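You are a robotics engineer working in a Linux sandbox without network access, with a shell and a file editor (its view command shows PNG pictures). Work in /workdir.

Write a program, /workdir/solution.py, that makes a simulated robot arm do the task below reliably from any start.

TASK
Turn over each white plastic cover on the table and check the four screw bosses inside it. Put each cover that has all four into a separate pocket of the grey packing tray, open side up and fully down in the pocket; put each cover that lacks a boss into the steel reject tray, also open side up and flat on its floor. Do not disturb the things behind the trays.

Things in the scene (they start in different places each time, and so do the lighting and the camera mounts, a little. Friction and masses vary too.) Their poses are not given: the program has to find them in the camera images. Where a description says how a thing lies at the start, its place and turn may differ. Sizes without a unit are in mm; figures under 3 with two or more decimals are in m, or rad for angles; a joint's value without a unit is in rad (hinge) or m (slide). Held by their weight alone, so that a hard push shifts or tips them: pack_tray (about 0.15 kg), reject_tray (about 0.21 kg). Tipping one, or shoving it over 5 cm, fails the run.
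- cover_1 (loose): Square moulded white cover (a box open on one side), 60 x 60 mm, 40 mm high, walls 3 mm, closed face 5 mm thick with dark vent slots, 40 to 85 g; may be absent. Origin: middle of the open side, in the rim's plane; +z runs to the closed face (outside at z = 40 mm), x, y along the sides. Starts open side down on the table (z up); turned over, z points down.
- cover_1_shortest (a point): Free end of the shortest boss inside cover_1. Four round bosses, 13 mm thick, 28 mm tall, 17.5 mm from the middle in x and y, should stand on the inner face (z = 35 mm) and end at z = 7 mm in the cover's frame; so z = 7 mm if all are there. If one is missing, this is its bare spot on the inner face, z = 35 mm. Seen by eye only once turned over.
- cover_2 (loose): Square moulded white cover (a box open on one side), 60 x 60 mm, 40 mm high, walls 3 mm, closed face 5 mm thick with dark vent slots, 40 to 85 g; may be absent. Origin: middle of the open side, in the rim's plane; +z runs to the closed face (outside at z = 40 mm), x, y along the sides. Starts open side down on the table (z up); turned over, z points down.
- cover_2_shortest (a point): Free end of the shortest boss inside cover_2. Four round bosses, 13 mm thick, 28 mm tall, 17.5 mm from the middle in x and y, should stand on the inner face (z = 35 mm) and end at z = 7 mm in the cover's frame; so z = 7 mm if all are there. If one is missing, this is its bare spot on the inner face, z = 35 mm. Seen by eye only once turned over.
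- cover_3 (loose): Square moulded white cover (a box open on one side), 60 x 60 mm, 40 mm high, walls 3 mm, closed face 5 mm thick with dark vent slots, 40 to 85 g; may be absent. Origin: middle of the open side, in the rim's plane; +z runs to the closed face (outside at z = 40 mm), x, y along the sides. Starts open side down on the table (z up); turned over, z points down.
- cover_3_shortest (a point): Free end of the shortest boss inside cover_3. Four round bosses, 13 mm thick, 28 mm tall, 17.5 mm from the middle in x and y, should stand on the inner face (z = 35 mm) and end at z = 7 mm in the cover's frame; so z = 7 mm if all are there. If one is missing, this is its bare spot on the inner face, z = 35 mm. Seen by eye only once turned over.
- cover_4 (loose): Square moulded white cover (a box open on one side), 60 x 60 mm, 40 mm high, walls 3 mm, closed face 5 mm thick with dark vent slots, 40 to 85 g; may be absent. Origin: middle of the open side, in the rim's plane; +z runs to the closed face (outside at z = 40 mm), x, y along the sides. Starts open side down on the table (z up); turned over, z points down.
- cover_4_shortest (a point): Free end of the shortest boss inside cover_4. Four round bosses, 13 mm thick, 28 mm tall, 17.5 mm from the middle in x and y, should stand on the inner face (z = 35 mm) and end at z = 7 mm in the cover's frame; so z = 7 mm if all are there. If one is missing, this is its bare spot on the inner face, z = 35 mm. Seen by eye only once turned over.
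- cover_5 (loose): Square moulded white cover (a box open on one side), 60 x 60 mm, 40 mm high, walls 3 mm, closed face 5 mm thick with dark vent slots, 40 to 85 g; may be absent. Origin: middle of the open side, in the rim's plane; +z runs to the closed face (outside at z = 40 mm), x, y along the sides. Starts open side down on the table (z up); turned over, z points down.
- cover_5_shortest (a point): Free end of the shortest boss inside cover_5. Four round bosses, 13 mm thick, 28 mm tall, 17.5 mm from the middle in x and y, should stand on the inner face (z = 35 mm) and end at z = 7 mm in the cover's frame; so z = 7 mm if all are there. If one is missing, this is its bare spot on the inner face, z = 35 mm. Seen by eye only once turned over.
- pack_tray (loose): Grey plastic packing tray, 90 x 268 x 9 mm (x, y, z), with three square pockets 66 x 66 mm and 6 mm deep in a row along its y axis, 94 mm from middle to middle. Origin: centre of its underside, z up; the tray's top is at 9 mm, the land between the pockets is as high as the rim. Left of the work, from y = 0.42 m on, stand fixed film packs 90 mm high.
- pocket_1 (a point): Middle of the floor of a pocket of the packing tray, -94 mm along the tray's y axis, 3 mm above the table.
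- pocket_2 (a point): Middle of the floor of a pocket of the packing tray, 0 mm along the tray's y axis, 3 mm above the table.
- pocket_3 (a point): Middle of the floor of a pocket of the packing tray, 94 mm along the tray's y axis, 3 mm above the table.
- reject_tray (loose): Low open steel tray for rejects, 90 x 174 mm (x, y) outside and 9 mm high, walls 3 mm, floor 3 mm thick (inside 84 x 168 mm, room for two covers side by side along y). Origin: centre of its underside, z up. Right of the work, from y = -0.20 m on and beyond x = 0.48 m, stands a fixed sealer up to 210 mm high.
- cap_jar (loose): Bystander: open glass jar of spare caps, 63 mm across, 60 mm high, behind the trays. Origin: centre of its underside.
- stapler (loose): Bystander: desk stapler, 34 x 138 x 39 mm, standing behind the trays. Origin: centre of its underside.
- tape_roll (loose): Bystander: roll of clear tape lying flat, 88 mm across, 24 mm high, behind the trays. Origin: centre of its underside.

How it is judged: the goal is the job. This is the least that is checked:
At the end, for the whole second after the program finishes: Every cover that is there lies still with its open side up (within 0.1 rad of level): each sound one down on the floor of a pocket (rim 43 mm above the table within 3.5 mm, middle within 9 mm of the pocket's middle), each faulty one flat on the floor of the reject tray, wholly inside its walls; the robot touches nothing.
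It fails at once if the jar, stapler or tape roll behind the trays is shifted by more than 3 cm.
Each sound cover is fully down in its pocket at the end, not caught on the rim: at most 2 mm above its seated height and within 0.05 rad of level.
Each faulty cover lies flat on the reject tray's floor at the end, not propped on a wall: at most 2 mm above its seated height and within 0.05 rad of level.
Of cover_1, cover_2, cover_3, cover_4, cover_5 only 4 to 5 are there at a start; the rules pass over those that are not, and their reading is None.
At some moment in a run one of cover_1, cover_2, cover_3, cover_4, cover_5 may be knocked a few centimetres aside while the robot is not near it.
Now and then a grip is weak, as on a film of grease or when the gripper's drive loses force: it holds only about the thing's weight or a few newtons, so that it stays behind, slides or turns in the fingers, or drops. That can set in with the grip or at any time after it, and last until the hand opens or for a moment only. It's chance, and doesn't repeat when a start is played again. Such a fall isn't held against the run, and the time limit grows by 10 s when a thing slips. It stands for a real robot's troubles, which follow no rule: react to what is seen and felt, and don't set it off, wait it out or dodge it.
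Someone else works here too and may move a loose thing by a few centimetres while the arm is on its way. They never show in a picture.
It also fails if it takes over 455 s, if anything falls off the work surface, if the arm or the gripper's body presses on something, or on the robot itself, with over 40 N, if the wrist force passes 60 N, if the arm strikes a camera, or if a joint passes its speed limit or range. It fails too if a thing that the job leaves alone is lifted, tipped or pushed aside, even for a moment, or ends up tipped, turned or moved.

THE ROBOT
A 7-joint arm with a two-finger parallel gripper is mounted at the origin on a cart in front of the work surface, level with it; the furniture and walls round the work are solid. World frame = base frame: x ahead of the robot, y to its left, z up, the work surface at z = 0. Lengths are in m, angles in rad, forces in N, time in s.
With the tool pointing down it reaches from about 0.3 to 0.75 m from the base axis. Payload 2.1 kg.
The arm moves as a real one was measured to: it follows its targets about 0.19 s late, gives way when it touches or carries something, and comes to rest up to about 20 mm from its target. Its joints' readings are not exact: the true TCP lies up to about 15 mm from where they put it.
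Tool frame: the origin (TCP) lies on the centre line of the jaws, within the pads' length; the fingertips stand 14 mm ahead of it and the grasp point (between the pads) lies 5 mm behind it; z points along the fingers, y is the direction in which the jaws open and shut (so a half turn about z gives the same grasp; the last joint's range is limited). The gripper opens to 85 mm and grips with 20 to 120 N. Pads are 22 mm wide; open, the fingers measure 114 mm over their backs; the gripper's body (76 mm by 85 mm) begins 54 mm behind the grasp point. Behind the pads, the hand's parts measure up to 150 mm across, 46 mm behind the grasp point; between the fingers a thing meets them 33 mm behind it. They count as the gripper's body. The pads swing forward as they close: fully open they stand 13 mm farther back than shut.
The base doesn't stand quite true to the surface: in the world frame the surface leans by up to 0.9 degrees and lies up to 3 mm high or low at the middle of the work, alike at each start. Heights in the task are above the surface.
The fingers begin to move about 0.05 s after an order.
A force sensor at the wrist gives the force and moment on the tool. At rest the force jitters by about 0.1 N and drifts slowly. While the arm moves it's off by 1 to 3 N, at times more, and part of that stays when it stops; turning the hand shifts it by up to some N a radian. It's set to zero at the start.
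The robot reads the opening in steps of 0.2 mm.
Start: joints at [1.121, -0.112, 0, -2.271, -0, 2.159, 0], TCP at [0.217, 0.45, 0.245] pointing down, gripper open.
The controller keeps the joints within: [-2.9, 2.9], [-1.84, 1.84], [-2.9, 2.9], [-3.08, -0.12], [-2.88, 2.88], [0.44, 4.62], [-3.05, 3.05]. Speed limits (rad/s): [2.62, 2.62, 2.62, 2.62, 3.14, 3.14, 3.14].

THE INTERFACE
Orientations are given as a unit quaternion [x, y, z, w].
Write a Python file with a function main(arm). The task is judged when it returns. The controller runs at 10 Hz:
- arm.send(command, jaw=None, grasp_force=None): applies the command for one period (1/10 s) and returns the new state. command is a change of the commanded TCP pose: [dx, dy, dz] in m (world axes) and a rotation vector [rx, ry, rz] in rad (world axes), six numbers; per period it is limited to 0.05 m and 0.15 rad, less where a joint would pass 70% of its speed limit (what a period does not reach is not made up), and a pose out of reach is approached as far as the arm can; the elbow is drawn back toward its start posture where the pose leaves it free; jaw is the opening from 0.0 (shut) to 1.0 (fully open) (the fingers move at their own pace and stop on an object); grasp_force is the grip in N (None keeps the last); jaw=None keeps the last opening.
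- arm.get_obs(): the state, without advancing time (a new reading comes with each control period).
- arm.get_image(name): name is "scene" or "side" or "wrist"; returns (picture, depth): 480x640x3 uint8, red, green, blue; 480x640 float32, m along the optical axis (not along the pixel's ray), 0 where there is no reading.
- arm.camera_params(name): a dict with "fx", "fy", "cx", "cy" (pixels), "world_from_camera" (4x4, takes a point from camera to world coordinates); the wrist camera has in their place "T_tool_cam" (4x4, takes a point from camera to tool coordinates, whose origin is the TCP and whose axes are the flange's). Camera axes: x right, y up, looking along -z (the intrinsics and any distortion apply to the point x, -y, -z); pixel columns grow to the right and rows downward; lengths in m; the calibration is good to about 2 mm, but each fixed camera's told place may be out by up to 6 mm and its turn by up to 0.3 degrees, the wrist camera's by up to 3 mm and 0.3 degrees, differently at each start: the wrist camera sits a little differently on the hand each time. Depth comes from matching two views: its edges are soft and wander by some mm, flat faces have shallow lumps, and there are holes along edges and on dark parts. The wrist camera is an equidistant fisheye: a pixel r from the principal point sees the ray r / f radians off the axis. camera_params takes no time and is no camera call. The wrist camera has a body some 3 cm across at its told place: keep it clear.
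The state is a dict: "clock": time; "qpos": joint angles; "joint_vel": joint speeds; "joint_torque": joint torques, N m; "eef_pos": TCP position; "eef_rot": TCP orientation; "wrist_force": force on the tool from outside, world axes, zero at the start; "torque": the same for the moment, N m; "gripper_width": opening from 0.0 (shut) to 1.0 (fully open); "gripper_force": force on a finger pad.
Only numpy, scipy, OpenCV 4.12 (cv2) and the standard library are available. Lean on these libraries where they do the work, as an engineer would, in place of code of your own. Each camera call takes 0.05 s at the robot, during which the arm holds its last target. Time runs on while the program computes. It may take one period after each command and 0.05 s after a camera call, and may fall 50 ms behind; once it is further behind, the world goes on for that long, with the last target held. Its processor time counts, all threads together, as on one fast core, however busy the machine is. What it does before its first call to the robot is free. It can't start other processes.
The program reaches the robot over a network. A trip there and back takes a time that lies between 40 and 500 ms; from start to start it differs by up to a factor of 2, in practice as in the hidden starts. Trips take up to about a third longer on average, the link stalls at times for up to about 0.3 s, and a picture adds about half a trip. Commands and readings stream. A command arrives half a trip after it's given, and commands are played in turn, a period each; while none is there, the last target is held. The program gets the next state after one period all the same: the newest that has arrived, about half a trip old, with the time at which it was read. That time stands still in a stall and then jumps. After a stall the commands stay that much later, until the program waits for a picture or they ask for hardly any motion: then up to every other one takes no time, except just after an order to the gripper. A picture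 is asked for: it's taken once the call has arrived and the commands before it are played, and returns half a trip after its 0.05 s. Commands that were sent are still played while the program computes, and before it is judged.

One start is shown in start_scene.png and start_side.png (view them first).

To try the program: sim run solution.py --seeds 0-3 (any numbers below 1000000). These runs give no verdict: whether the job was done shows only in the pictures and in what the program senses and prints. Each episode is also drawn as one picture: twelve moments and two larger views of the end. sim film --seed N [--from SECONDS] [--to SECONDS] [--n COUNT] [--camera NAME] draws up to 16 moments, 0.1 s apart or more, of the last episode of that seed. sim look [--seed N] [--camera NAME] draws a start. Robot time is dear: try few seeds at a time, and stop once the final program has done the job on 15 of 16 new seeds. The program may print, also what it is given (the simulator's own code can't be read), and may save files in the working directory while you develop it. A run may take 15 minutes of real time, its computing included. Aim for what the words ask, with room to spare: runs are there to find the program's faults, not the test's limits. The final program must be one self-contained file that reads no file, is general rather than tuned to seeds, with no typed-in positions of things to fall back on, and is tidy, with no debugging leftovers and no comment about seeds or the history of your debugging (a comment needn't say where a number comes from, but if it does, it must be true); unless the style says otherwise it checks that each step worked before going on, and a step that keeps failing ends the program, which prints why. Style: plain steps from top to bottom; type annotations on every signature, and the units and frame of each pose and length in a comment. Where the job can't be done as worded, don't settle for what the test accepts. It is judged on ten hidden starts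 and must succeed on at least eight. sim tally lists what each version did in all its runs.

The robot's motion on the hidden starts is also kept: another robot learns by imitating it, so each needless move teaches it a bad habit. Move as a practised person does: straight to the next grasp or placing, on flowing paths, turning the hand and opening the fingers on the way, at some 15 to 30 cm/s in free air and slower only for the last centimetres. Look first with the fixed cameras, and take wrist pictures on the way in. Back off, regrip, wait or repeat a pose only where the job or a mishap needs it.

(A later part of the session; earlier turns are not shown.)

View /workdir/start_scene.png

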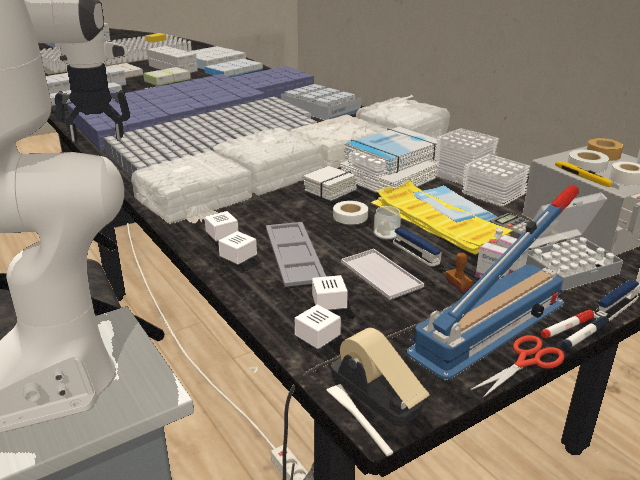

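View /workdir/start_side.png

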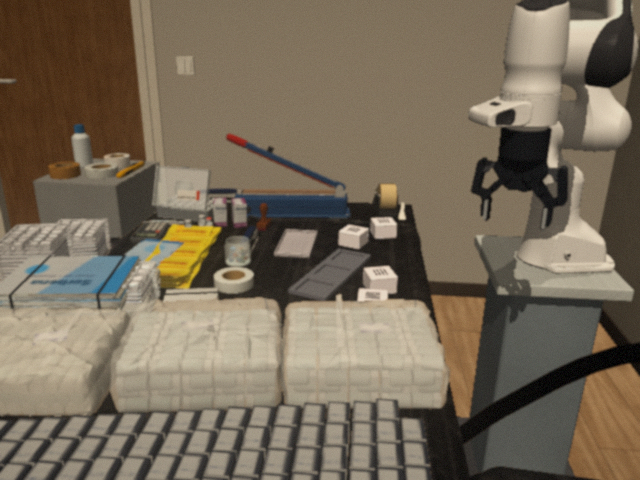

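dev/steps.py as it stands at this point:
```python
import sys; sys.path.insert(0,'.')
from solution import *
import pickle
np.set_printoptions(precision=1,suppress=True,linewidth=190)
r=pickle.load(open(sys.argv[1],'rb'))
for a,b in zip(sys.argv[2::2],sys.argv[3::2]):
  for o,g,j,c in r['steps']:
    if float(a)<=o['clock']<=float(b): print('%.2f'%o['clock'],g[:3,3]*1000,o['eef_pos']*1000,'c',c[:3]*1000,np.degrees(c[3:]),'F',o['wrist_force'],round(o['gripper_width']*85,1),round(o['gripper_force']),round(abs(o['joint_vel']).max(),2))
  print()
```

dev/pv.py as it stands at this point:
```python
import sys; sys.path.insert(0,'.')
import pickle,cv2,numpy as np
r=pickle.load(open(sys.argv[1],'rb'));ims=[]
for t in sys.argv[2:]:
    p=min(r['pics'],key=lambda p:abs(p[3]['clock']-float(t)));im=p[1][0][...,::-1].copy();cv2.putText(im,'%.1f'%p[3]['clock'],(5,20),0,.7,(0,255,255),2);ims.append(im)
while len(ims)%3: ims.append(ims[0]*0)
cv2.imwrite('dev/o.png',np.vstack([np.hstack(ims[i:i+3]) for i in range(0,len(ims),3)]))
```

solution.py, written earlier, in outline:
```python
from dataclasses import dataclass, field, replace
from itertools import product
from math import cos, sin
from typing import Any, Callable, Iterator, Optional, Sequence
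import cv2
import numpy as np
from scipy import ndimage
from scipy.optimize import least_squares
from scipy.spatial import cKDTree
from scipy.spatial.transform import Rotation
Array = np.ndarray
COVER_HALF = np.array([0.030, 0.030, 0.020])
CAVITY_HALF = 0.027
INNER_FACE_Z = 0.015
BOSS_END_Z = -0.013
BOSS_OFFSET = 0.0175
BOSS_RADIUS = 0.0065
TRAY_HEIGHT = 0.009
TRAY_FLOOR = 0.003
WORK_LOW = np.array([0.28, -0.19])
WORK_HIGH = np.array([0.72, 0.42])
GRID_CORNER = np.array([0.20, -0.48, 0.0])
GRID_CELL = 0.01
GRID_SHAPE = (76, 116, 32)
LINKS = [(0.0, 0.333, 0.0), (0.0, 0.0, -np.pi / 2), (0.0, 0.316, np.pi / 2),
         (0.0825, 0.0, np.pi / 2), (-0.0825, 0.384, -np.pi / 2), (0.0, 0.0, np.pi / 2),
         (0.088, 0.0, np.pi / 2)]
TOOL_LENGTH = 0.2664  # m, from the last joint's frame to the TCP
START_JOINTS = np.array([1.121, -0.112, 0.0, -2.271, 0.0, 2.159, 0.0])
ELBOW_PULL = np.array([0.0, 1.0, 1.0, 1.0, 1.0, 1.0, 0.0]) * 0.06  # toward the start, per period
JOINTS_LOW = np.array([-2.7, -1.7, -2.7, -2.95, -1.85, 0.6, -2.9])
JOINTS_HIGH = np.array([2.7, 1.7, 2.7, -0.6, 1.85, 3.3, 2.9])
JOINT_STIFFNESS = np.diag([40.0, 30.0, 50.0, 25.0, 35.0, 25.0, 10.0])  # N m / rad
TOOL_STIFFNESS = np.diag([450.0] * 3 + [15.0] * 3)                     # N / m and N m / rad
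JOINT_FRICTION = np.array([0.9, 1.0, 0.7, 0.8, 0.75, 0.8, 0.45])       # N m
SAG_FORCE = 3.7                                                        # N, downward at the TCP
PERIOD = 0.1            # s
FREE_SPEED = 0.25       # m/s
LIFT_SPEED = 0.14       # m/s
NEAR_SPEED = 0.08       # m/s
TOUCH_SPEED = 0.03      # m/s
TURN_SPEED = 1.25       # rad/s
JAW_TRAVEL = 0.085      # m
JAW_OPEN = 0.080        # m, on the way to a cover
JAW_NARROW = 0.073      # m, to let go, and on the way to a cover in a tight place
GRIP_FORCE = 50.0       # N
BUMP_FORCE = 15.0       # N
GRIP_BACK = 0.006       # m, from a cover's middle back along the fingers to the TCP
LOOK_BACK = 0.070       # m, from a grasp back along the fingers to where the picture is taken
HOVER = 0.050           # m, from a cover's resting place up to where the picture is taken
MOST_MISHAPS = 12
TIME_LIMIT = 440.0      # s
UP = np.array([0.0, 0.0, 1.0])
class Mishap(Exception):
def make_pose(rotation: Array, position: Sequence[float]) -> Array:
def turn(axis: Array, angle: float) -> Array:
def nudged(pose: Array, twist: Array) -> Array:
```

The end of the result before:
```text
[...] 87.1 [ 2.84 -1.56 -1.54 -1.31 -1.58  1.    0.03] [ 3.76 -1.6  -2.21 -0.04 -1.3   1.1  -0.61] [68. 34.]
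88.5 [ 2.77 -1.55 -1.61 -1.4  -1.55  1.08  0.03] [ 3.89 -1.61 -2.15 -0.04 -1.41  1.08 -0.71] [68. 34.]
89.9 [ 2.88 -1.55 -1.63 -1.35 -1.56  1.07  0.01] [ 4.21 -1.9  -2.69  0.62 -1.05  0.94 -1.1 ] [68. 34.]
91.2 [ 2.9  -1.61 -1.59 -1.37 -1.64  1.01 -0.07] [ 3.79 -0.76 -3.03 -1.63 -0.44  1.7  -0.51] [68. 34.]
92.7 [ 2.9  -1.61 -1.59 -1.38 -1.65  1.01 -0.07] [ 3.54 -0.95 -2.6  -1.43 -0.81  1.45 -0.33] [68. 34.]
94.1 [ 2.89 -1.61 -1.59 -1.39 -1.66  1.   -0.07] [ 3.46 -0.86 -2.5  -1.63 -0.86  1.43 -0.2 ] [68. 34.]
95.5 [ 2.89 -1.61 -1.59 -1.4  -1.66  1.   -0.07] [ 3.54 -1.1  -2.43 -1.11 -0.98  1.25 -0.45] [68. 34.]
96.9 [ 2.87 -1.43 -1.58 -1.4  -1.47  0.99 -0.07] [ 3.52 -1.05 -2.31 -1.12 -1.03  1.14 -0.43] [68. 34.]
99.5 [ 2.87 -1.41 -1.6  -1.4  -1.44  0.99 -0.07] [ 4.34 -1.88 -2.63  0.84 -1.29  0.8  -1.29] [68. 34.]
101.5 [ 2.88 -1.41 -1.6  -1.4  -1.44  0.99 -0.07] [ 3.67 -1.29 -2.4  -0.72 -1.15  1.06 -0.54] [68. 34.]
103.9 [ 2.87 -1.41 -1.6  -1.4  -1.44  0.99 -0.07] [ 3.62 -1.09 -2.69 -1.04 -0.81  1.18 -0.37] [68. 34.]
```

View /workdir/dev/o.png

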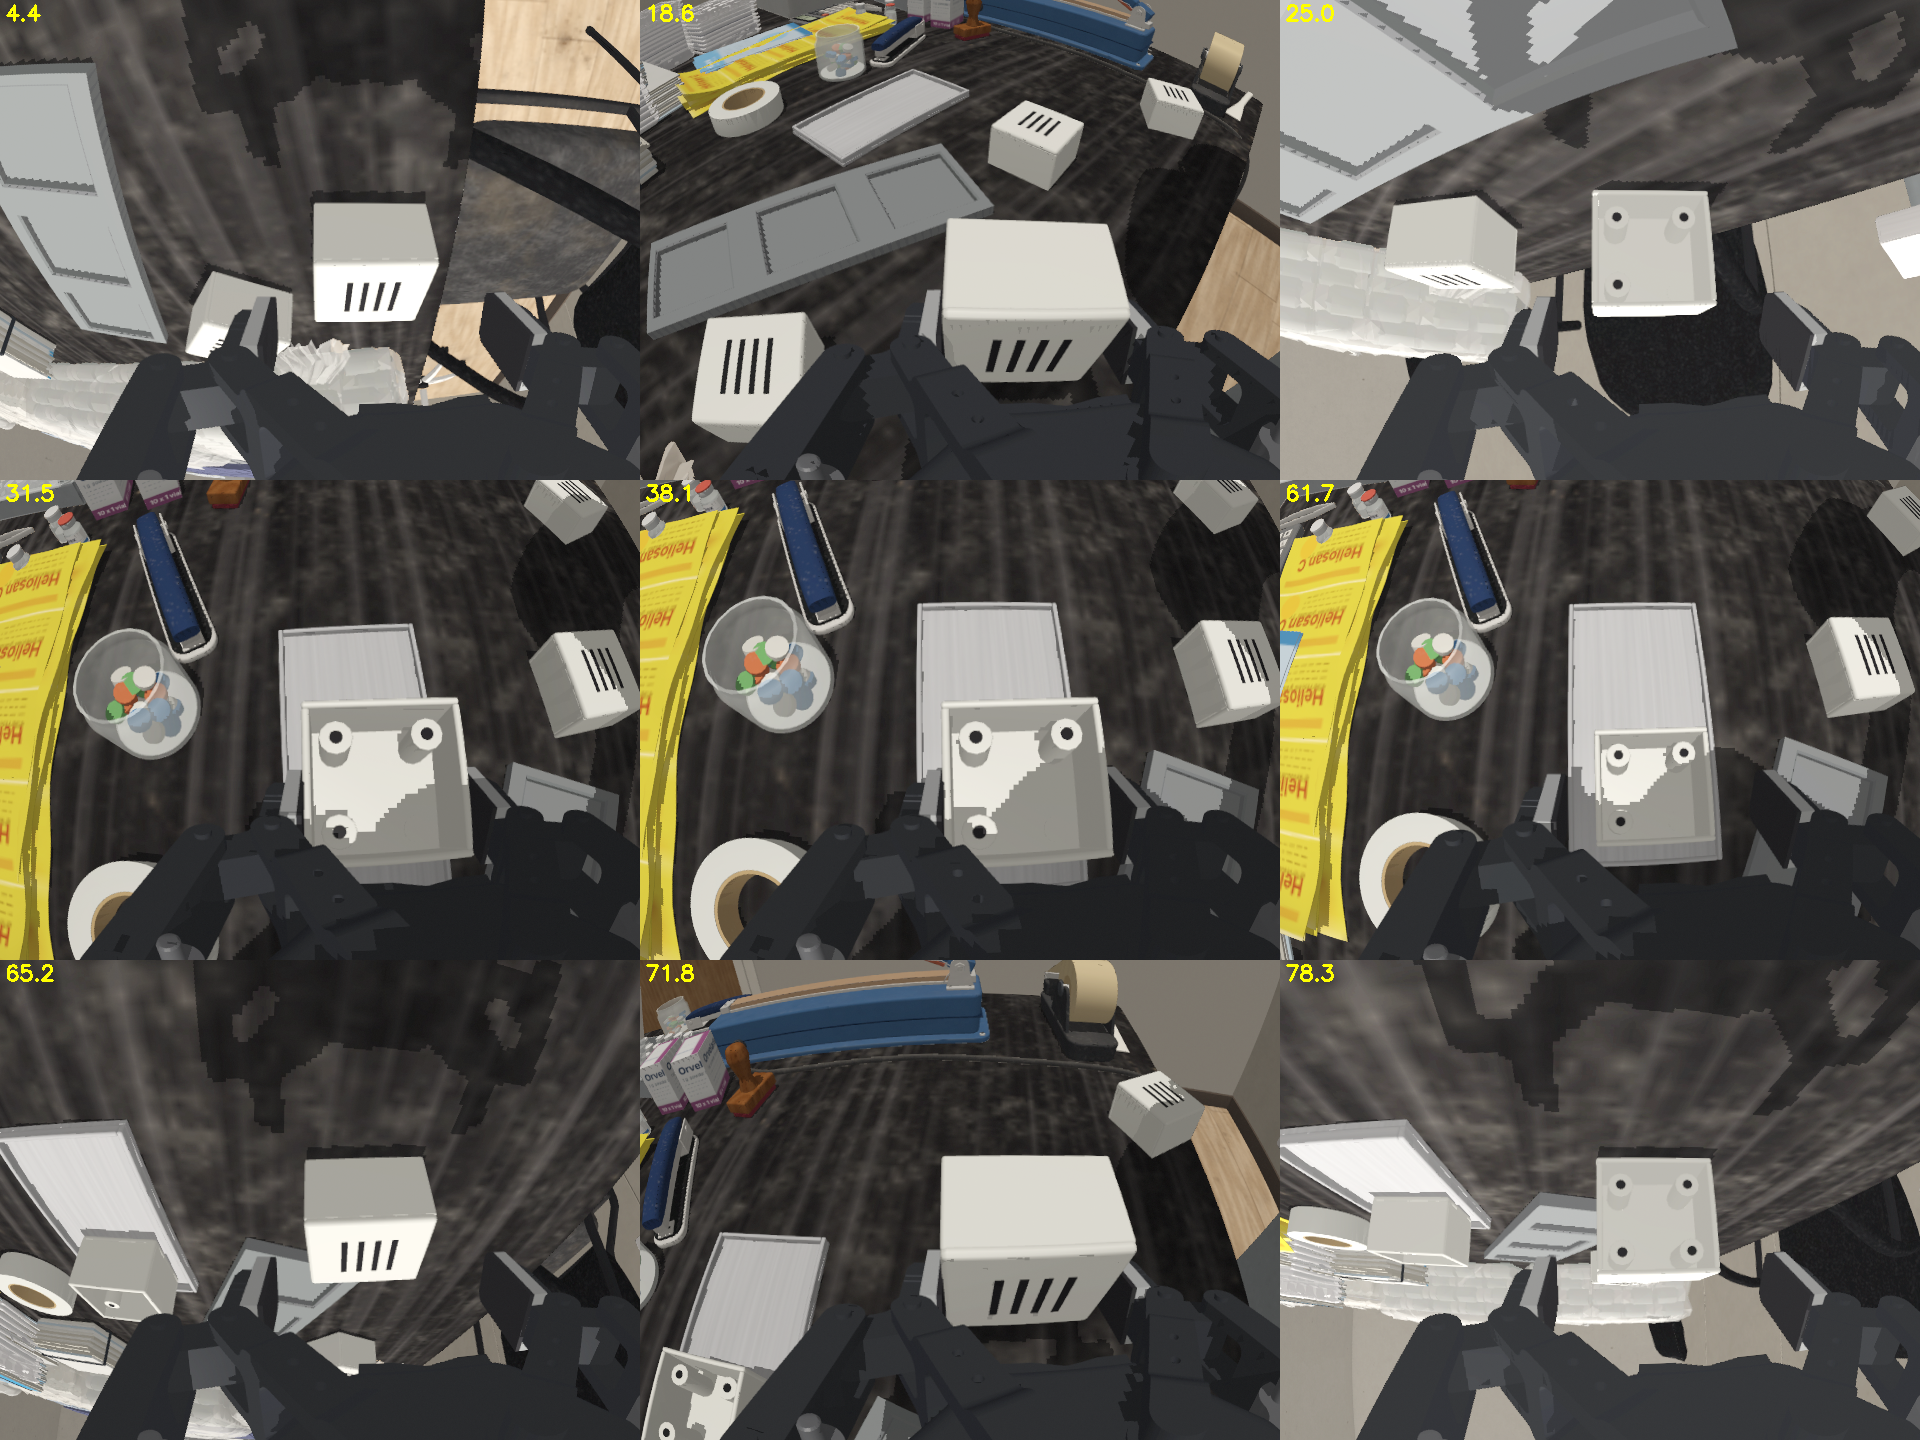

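```bash
cd /workdir; python3 dev/steps.py dev/r_19300661.pkl 52.2 55.5 58.5 60.2; python3 dev/pv.py dev/r_19300661.pkl 44.7 51.2 57.7
cat > dev/rp.py <<'E'
import sys; sys.path.insert(0,'.')
from solution import *
import pickle
np.set_printoptions(precision=1,suppress=True,linewidth=190)
def load(r,t):
    n,ims,par,o,off,held=min((p for p in r['pics']),key=lambda p:abs(p[3]['clock']-t))
    T=make_pose(Rotation.from_quat(o['eef_rot']).as_matrix(),o['eef_pos'])
    if n=='scene': return make_view(ims,par,par['world_from_camera'],False)[0],T,held
    v,L=make_view(ims,par,shifted(T@par['T_tool_cam'],off),True);return v,L@shifted(T,off),held
if __name__=='__main__':
  r=pickle.load(open(sys.argv[1],'rb'))
  for t in sys.argv[2:]:
    v,T,held=load(r,float(t));h=held_cover(v,T,held);print(t,h[:3,3]*1000,np.degrees(Rotation.from_matrix(h[:3,:3]).as_euler('YXZ')),(T@h)[:3,3]*1000,T[:3,3]*1000)
E
python3 dev/rp.py dev/r_19300661.pkl 18.6 31.5 38.1 44.7 51.2 57.7 71.8 85.7
```

View /workdir/dev/o.png

```text
52.27 [647.2 157.6  31.2] [647.2 156.1  56.6] c [-0.1  0.1 -3.2] [ 0.2  0.1 -0.1] F [-2.  -0.5 -2.5] 58.9 57 0.13
52.36 [647.2 157.6  28. ] [646.9 155.9  48.2] c [-0.1  0.  -2.8] [ 0.1  0.  -0.1] F [-2.1 -0.5 -2.9] 58.9 57 0.11
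52.42 [647.2 157.6  25.2] [646.7 155.6  43.1] c [-0.   0.  -2.2] [ 0.1  0.  -0.1] F [-1.8 -1.5 -1.4] 58.9 57 0.12
52.57 [647.2 157.6  23.1] [646.3 155.2  32.8] c [-0.1  0.  -1.3] [ 0.1  0.  -0.1] F [-1.6 -1.2 -2.3] 58.9 57 0.09
52.65 [647.2 157.6  21.7] [646.7 155.3  30.3] c [-0.1  0.1 -0.5] [ 0.   0.  -0.1] F [-0.7 -0.1 -0.4] 58.9 57 0.03
52.73 [647.2 157.6  21.2] [646.9 155.6  30.3] c [-0.1  0.1 -0.1] [ 0.  0. -0.] F [-2.  -0.8 -0.4] 58.9 57 0.01
52.81 [647.2 157.6  21. ] [647.  155.6  30.2] c [-0.1  0.   0.1] [-0.   0.   0.1] F [-2.1 -0.6  0.7] 58.9 57 0.01
52.94 [647.2 157.6  21. ] [647.1 155.6  30.2] c [-0.   0.   0.1] [-0.1  0.   0.1] F [-2.6 -0.7  2. ] 58.9 57 0.01
53.04 [647.2 157.6  21. ] [647.2 155.6  30.1] c [ 0.   0.  -0.1] [-0.1 -0.   0. ] F [-2.6 -0.6  2.2] 58.9 57 0.01
53.16 [647.2 157.6  20.9] [647.3 155.6  30.1] c [-0.   0.  -0.6] [-0.1 -0.1 -0.1] F [-2.2 -0.6  2.1] 58.9 57 0.01
53.24 [647.2 157.6  20.3] [647.4 155.6  30.1] c [-0.  0. -1.] [-0.1 -0.1 -0.1] F [-2.6 -0.6  2.4] 58.9 57 0.0
53.37 [647.2 157.6  19.3] [647.4 155.6  30.1] c [ 0.  -0.1 -1.1] [-0. -0.  0.] F [-2.4 -0.8  2.2] 58.9 57 0.0
53.42 [647.2 157.6  18.2] [647.4 155.6  30.1] c [ 0.  -0.  -0.8] [-0. -0.  0.] F [-2.4 -0.7  2.2] 58.9 57 0.0
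53.54 [647.2 157.6  17.4] [647.5 155.7  30.1] c [-0.   0.  -0.3] [-0.1 -0.   0. ] F [-2.3 -0.9  2.5] 58.9 57 0.01
53.67 [647.2 157.6  17.1] [647.7 155.7  30. ] c [-0.  0.  0.] [-0.1  0.   0.1] F [-2.5 -0.7  3.2] 58.9 57 0.02
53.77 [647.2 157.6  17. ] [647.8 155.7  30. ] c [-0.1  0.1  0. ] [-0.   0.   0.1] F [-3.  -1.   3.5] 58.9 57 0.01
53.84 [647.2 157.6  17. ] [648.  155.8  29.9] c [-0.1  0.1  0. ] [-0.   0.   0.1] F [-3.  -1.1  4. ] 58.9 57 0.01
53.95 [647.2 157.6  17. ] [648.2 155.8  29.9] c [-1.9 -0.2  3.4] [0.  0.3 0.1] F [-2.9 -1.1  4.2] 58.9 57 0.01
54.06 [647.2 157.6  17.8] [648.3 155.8  29.9] c [-6.  -1.1  9.5] [-0.3  1.1  0.4] F [-3.1 -1.1  4.5] 58.9 57 0.01
54.17 [647.2 157.6  21. ] [648.4 155.8  29.9] c [-1.1 -0.6  7.2] [0.  0.3 0.6] F [-3.2 -1.4  4.5] 58.9 57 0.01
54.23 [647.2 157.6  28. ] [648.4 155.8  29.9] c [-0.  -0.1 10.8] [-0.1 -0.1  0.1] F [-3.  -1.4  4.7] 58.9 57 0.0
54.28 [647.2 157.6  38.8] [648.5 155.9  29.9] c [-0.  -0.2 13.3] [-0.2 -0.1  0.2] F [-3.  -1.5  4.7] 58.9 57 0.0
54.45 [647.1 157.6  52. ] [648.5 155.9  30. ] c [-0.  -0.2 14. ] [-0.2 -0.1  0.2] F [-2.5 -1.9  3.1] 58.9 57 0.0
54.55 [647.1 157.6  66. ] [648.5 156.3  30.2] c [ 0.  -0.2 14. ] [-0.2 -0.1  0.2] F [-1.6 -1.  -2.2] 58.9 57 0.01
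54.62 [647.  157.6  80. ] [648.5 157.1  30.7] c [-0.1 -0.1 13.6] [-0.1 -0.1  0.1] F [-1.7 -1.5 -2.7] 58.9 57 0.04
54.76 [647.  157.6  93.7] [648.1 160.5  35.6] c [ 0.2  0.1 12.1] [-0. -0. -0.] F [-2.1 -0.2 -3.2] 58.9 57 0.14
54.82 [646.9 157.6 105.8] [647.9 161.9  40.3] c [1.  0.4 9.2] [-0.   0.  -0.1] F [-1.5 -1.  -3.5] 58.9 57 0.15
54.96 [646.9 157.6 114.9] [648.4 163.9  57.8] c [0.9 0.4 5.4] [-0.   0.  -0.1] F [-2.1 -0.4 -3.3] 58.9 57 0.17
55.05 [646.8 157.6 120.2] [649.2 164.2  72. ] c [0.4 0.2 2.1] [ 0.  0. -0.] F [-4.  -0.7 -3.6] 58.9 57 0.2
55.15 [646.8 157.6 122.3] [649.9 164.2  87.6] c [ 0.2 -0.   0.3] [ 0.1  0.  -0. ] F [-1.4 -1.9 -2.9] 58.9 57 0.2
55.27 [646.8 157.6 122.7] [650.5 164.  103.6] c [ 0.1 -0.  -0.1] [ 0.1 -0.  -0.1] F [-2.2 -0.9 -1.9] 58.9 57 0.16
55.37 [646.8 157.6 122.7] [650.7 163.8 113.8] c [ 0.1 -0.  -0.1] [ 0.1 -0.  -0.1] F [-0.6 -1.3 -1.6] 58.9 57 0.12
55.42 [646.8 157.6 122.7] [650.8 163.8 117.8] c [ 0.1 -0.  -0.1] [ 0.1 -0.  -0.1] F [-1.6 -0.7 -1.4] 58.9 57 0.08

58.59 [647.2 161.9  43.9] [648.2 157.9  69.5] c [ 2.   0.9 -4.8] [ 0.   0.1 -0.2] F [-2.1 -0.4 -1.4] 58.9 57 0.1
58.70 [647.2 161.9  39.1] [647.7 159.4  64.1] c [ 1.6  0.7 -3.7] [ 0.1  0.1 -0.2] F [-2.3  0.5 -2. ] 58.9 57 0.12
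58.79 [647.2 161.9  35.4] [647.2 160.3  57.7] c [-0.1  0.  -3.1] [ 0.1  0.  -0.1] F [-2.  -0.5 -1.5] 58.9 57 0.12
58.89 [647.2 161.9  32.4] [646.7 160.7  49.9] c [-0.   0.  -2.6] [ 0.1  0.  -0.1] F [-1.3 -0.3 -2.4] 58.9 57 0.1
58.98 [647.2 161.9  29.8] [646.6 160.5  43.8] c [-0.  -0.  -1.9] [ 0.1  0.  -0.1] F [-2.2 -0.7 -2.3] 58.9 57 0.1
59.08 [647.2 161.9  27.9] [646.5 160.2  37.9] c [-0.1  0.  -1. ] [ 0.1  0.  -0.1] F [-1.5 -0.5 -2.4] 58.9 57 0.08
59.13 [647.2 161.9  26.9] [646.3 160.3  35.3] c [-0.1  0.1 -0.4] [ 0.   0.  -0.1] F [-1.4 -1.  -2.2] 58.9 57 0.06
59.27 [647.2 161.9  26.5] [645.9 160.7  31. ] c [-0.1  0.1 -0. ] [0. 0. 0.] F [-1.8 -0.1 -2.7] 58.9 57 0.03
59.37 [647.2 161.9  26.4] [646.2 160.6  30.4] c [-0.1  0.   0.1] [-0.  0.  0.] F [-1.9 -0.1 -0.7] 58.9 57 0.01
59.49 [647.2 161.9  26.4] [646.6 160.4  30.4] c [-0.   0.   0.1] [-0.1  0.   0.1] F [-1.9 -0.3 -0.5] 58.9 57 0.01
59.54 [647.2 161.9  29.4] [646.7 160.4  30.4] c [-6.3 -1.3 11.4] [-0.2  1.1  0.4] F [-2.  -0.3 -0.4] 58.9 57 0.01
59.69 [647.2 161.9  29.4] [646.8 160.4  30.4] c [ 0.  0. -0.] [-0.  -0.   0.1] F [-1.7  0.1 -0.3] 58.9 57 0.0
59.80 [647.2 161.9  29.4] [646.8 160.4  30.4] c [ 0.  0. -0.] [-0.  -0.   0.1] F [-1.9 -0.1 -0.4] 58.9 57 0.0
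59.87 [647.2 161.9  29.4] [646.8 160.4  30.4] c [ 0.  0. -0.] [-0.  -0.   0.1] F [-1.8 -0.1 -0.4] 58.9 57 0.0
59.99 [647.2 161.9  29.4] [646.7 160.5  30.1] c [ 0.   0.1 -0. ] [-0.   0.   0.1] F [-1.3 -0.8 -1.7] 72.8 0 0.01
60.09 [647.2 161.9  29.4] [646.8 161.1  30.6] c [-1.2 -0.2  1.7] [-0.2  0.3  0.1] F [-1.  -0.9 -1.9] 73.0 0 0.02
60.20 [647.2 161.9  30.1] [646.8 161.6  31. ] c [-1.9 -0.3  3.4] [0.  0.1 0.4] F [-1.3 -0.  -1.6] 73.0 0 0.01

18.6 [ 1.2 -0.2  6.5] [145.9  -1.1 178.3] [381.6 248.7  78.5] [378.5 252.4  82.9]
31.5 [1.1 0.6 4.5] [ 34.2  -0.2 178.7] [651.4 149.8  76.5] [650.8 151.7  80.8]
38.1 [1.1 0.6 4.4] [ 34.1  -0.1 178.4] [647.  144.3  67.6] [646.4 145.8  71.9]
44.7 [1.1 0.7 4.7] [ 34.5  -0.2 178.5] [645.6 146.9  68.6] [644.9 148.6  73.2]
51.2 [1.  0.6 4.5] [ 34.1  -0.1 178.5] [646.  145.1  69.6] [645.5 146.8  73.9]
57.7 [ 1.4  0.5 10.3] [ 33.5   0.2 178.5] [645.8 142.6  63.9] [645.6 147.   73.3]
71.8 [-8.6  0.2  4.5] [143.9   0.9  89.9] [489.3  68.9  94.6] [488.5  77.5  90.1]
85.7 [-1.9  0.4  5. ] [ 34.2   0.4 178.1] [539.3 241.3  69.2] [540.5 245.4  72.3]
```

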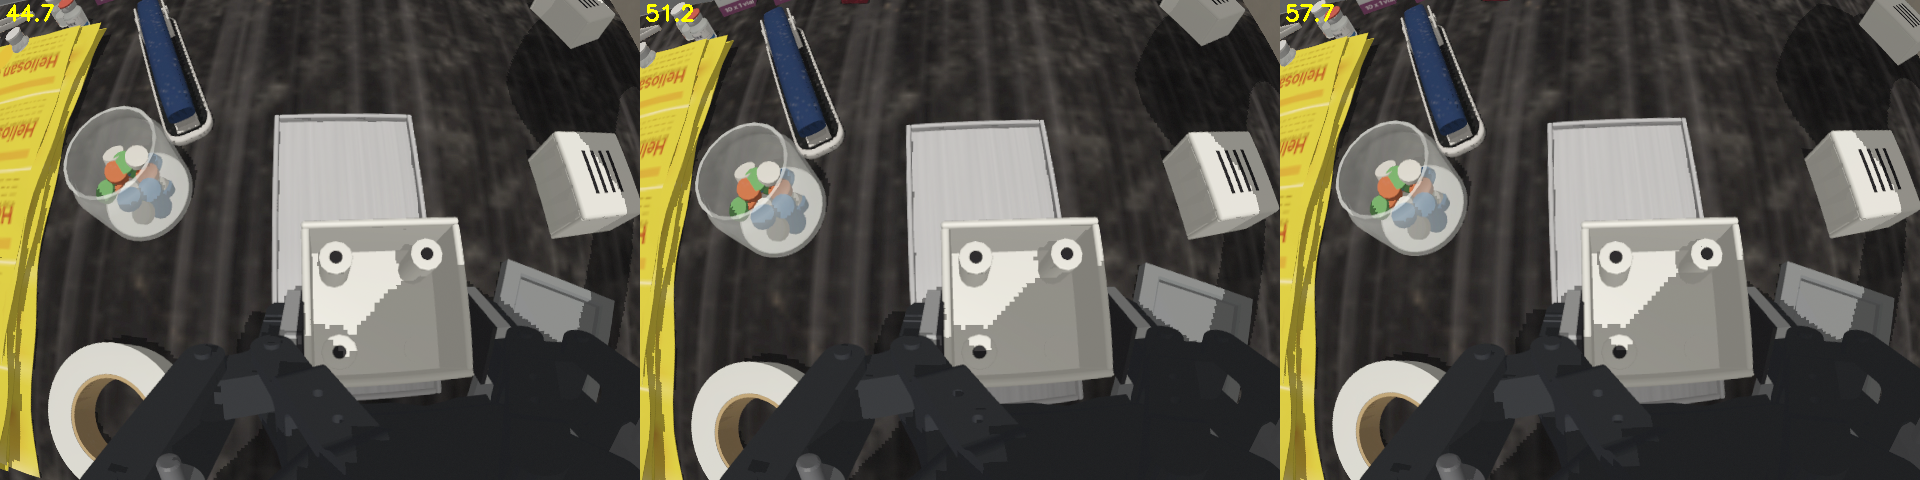

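```bash
cd /workdir; cat > dev/cs.py <<'E'
exec(open('dev/rp.py').read().split("if __name__")[0])
r=pickle.load(open(sys.argv[1],'rb'));rows=[]
for t in sys.argv[2:]:
    v,T,held=load(r,float(t))
    if held is not None: C=T@held_cover(v,T,held)
    else:
        w=v.white_points(.012);C=next(covers_among(v,w[length(w-(T[:3,3]+.06*T[:3,2]))<.07]))
    w=v.white_points(.012);P=to_local(C,w);P=P[length(P)<.06];ims=[]
    print(t,agreement(cover_misfit(np.eye(4),P[box_distance(P,COVER_HALF)<.003],to_local(C,v.eye[None])[0]),.0025),seen_through(v,C))
    P*=1000
    for a,b,c in((0,2,1),(1,2,0),(0,1,2)):
        im=np.full((400,500,3),255,'u1');col=cv2.applyColorMap(np.clip(P[:,c]*4+128,0,255).astype('u1')[:,None],cv2.COLORMAP_JET)[:,0]
        u=(250+5*P[:,a]).astype(int).clip(0,498);w_=(200+5*P[:,b]).astype(int).clip(0,398)
        for du in(0,1):
          for dv in(0,1): im[w_+dv,u+du]=col
        h=100 if b==2 else 150;cv2.rectangle(im,(100,200-h),(400,200+h),0);cv2.rectangle(im,(115,100 if b==2 else 65),(385,275 if b==2 else 335),(128,128,128));ims.append(im)
    rows.append(np.hstack(ims))
cv2.imwrite('dev/o.png',np.vstack(rows))
E
python3 dev/cs.py dev/r_19300661.pkl 51.2 57.7 61.7 65.2 71.8
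```

View /workdir/dev/o.png

```text
51.2 0.8771357526535445 0.07545945945945946
57.7 0.9236451464593929 0.031850011294330245
61.7 0.9503295753121533 0.0
65.2 0.9590757471894262 0.0
71.8 0.9614710249900424 0.0
```

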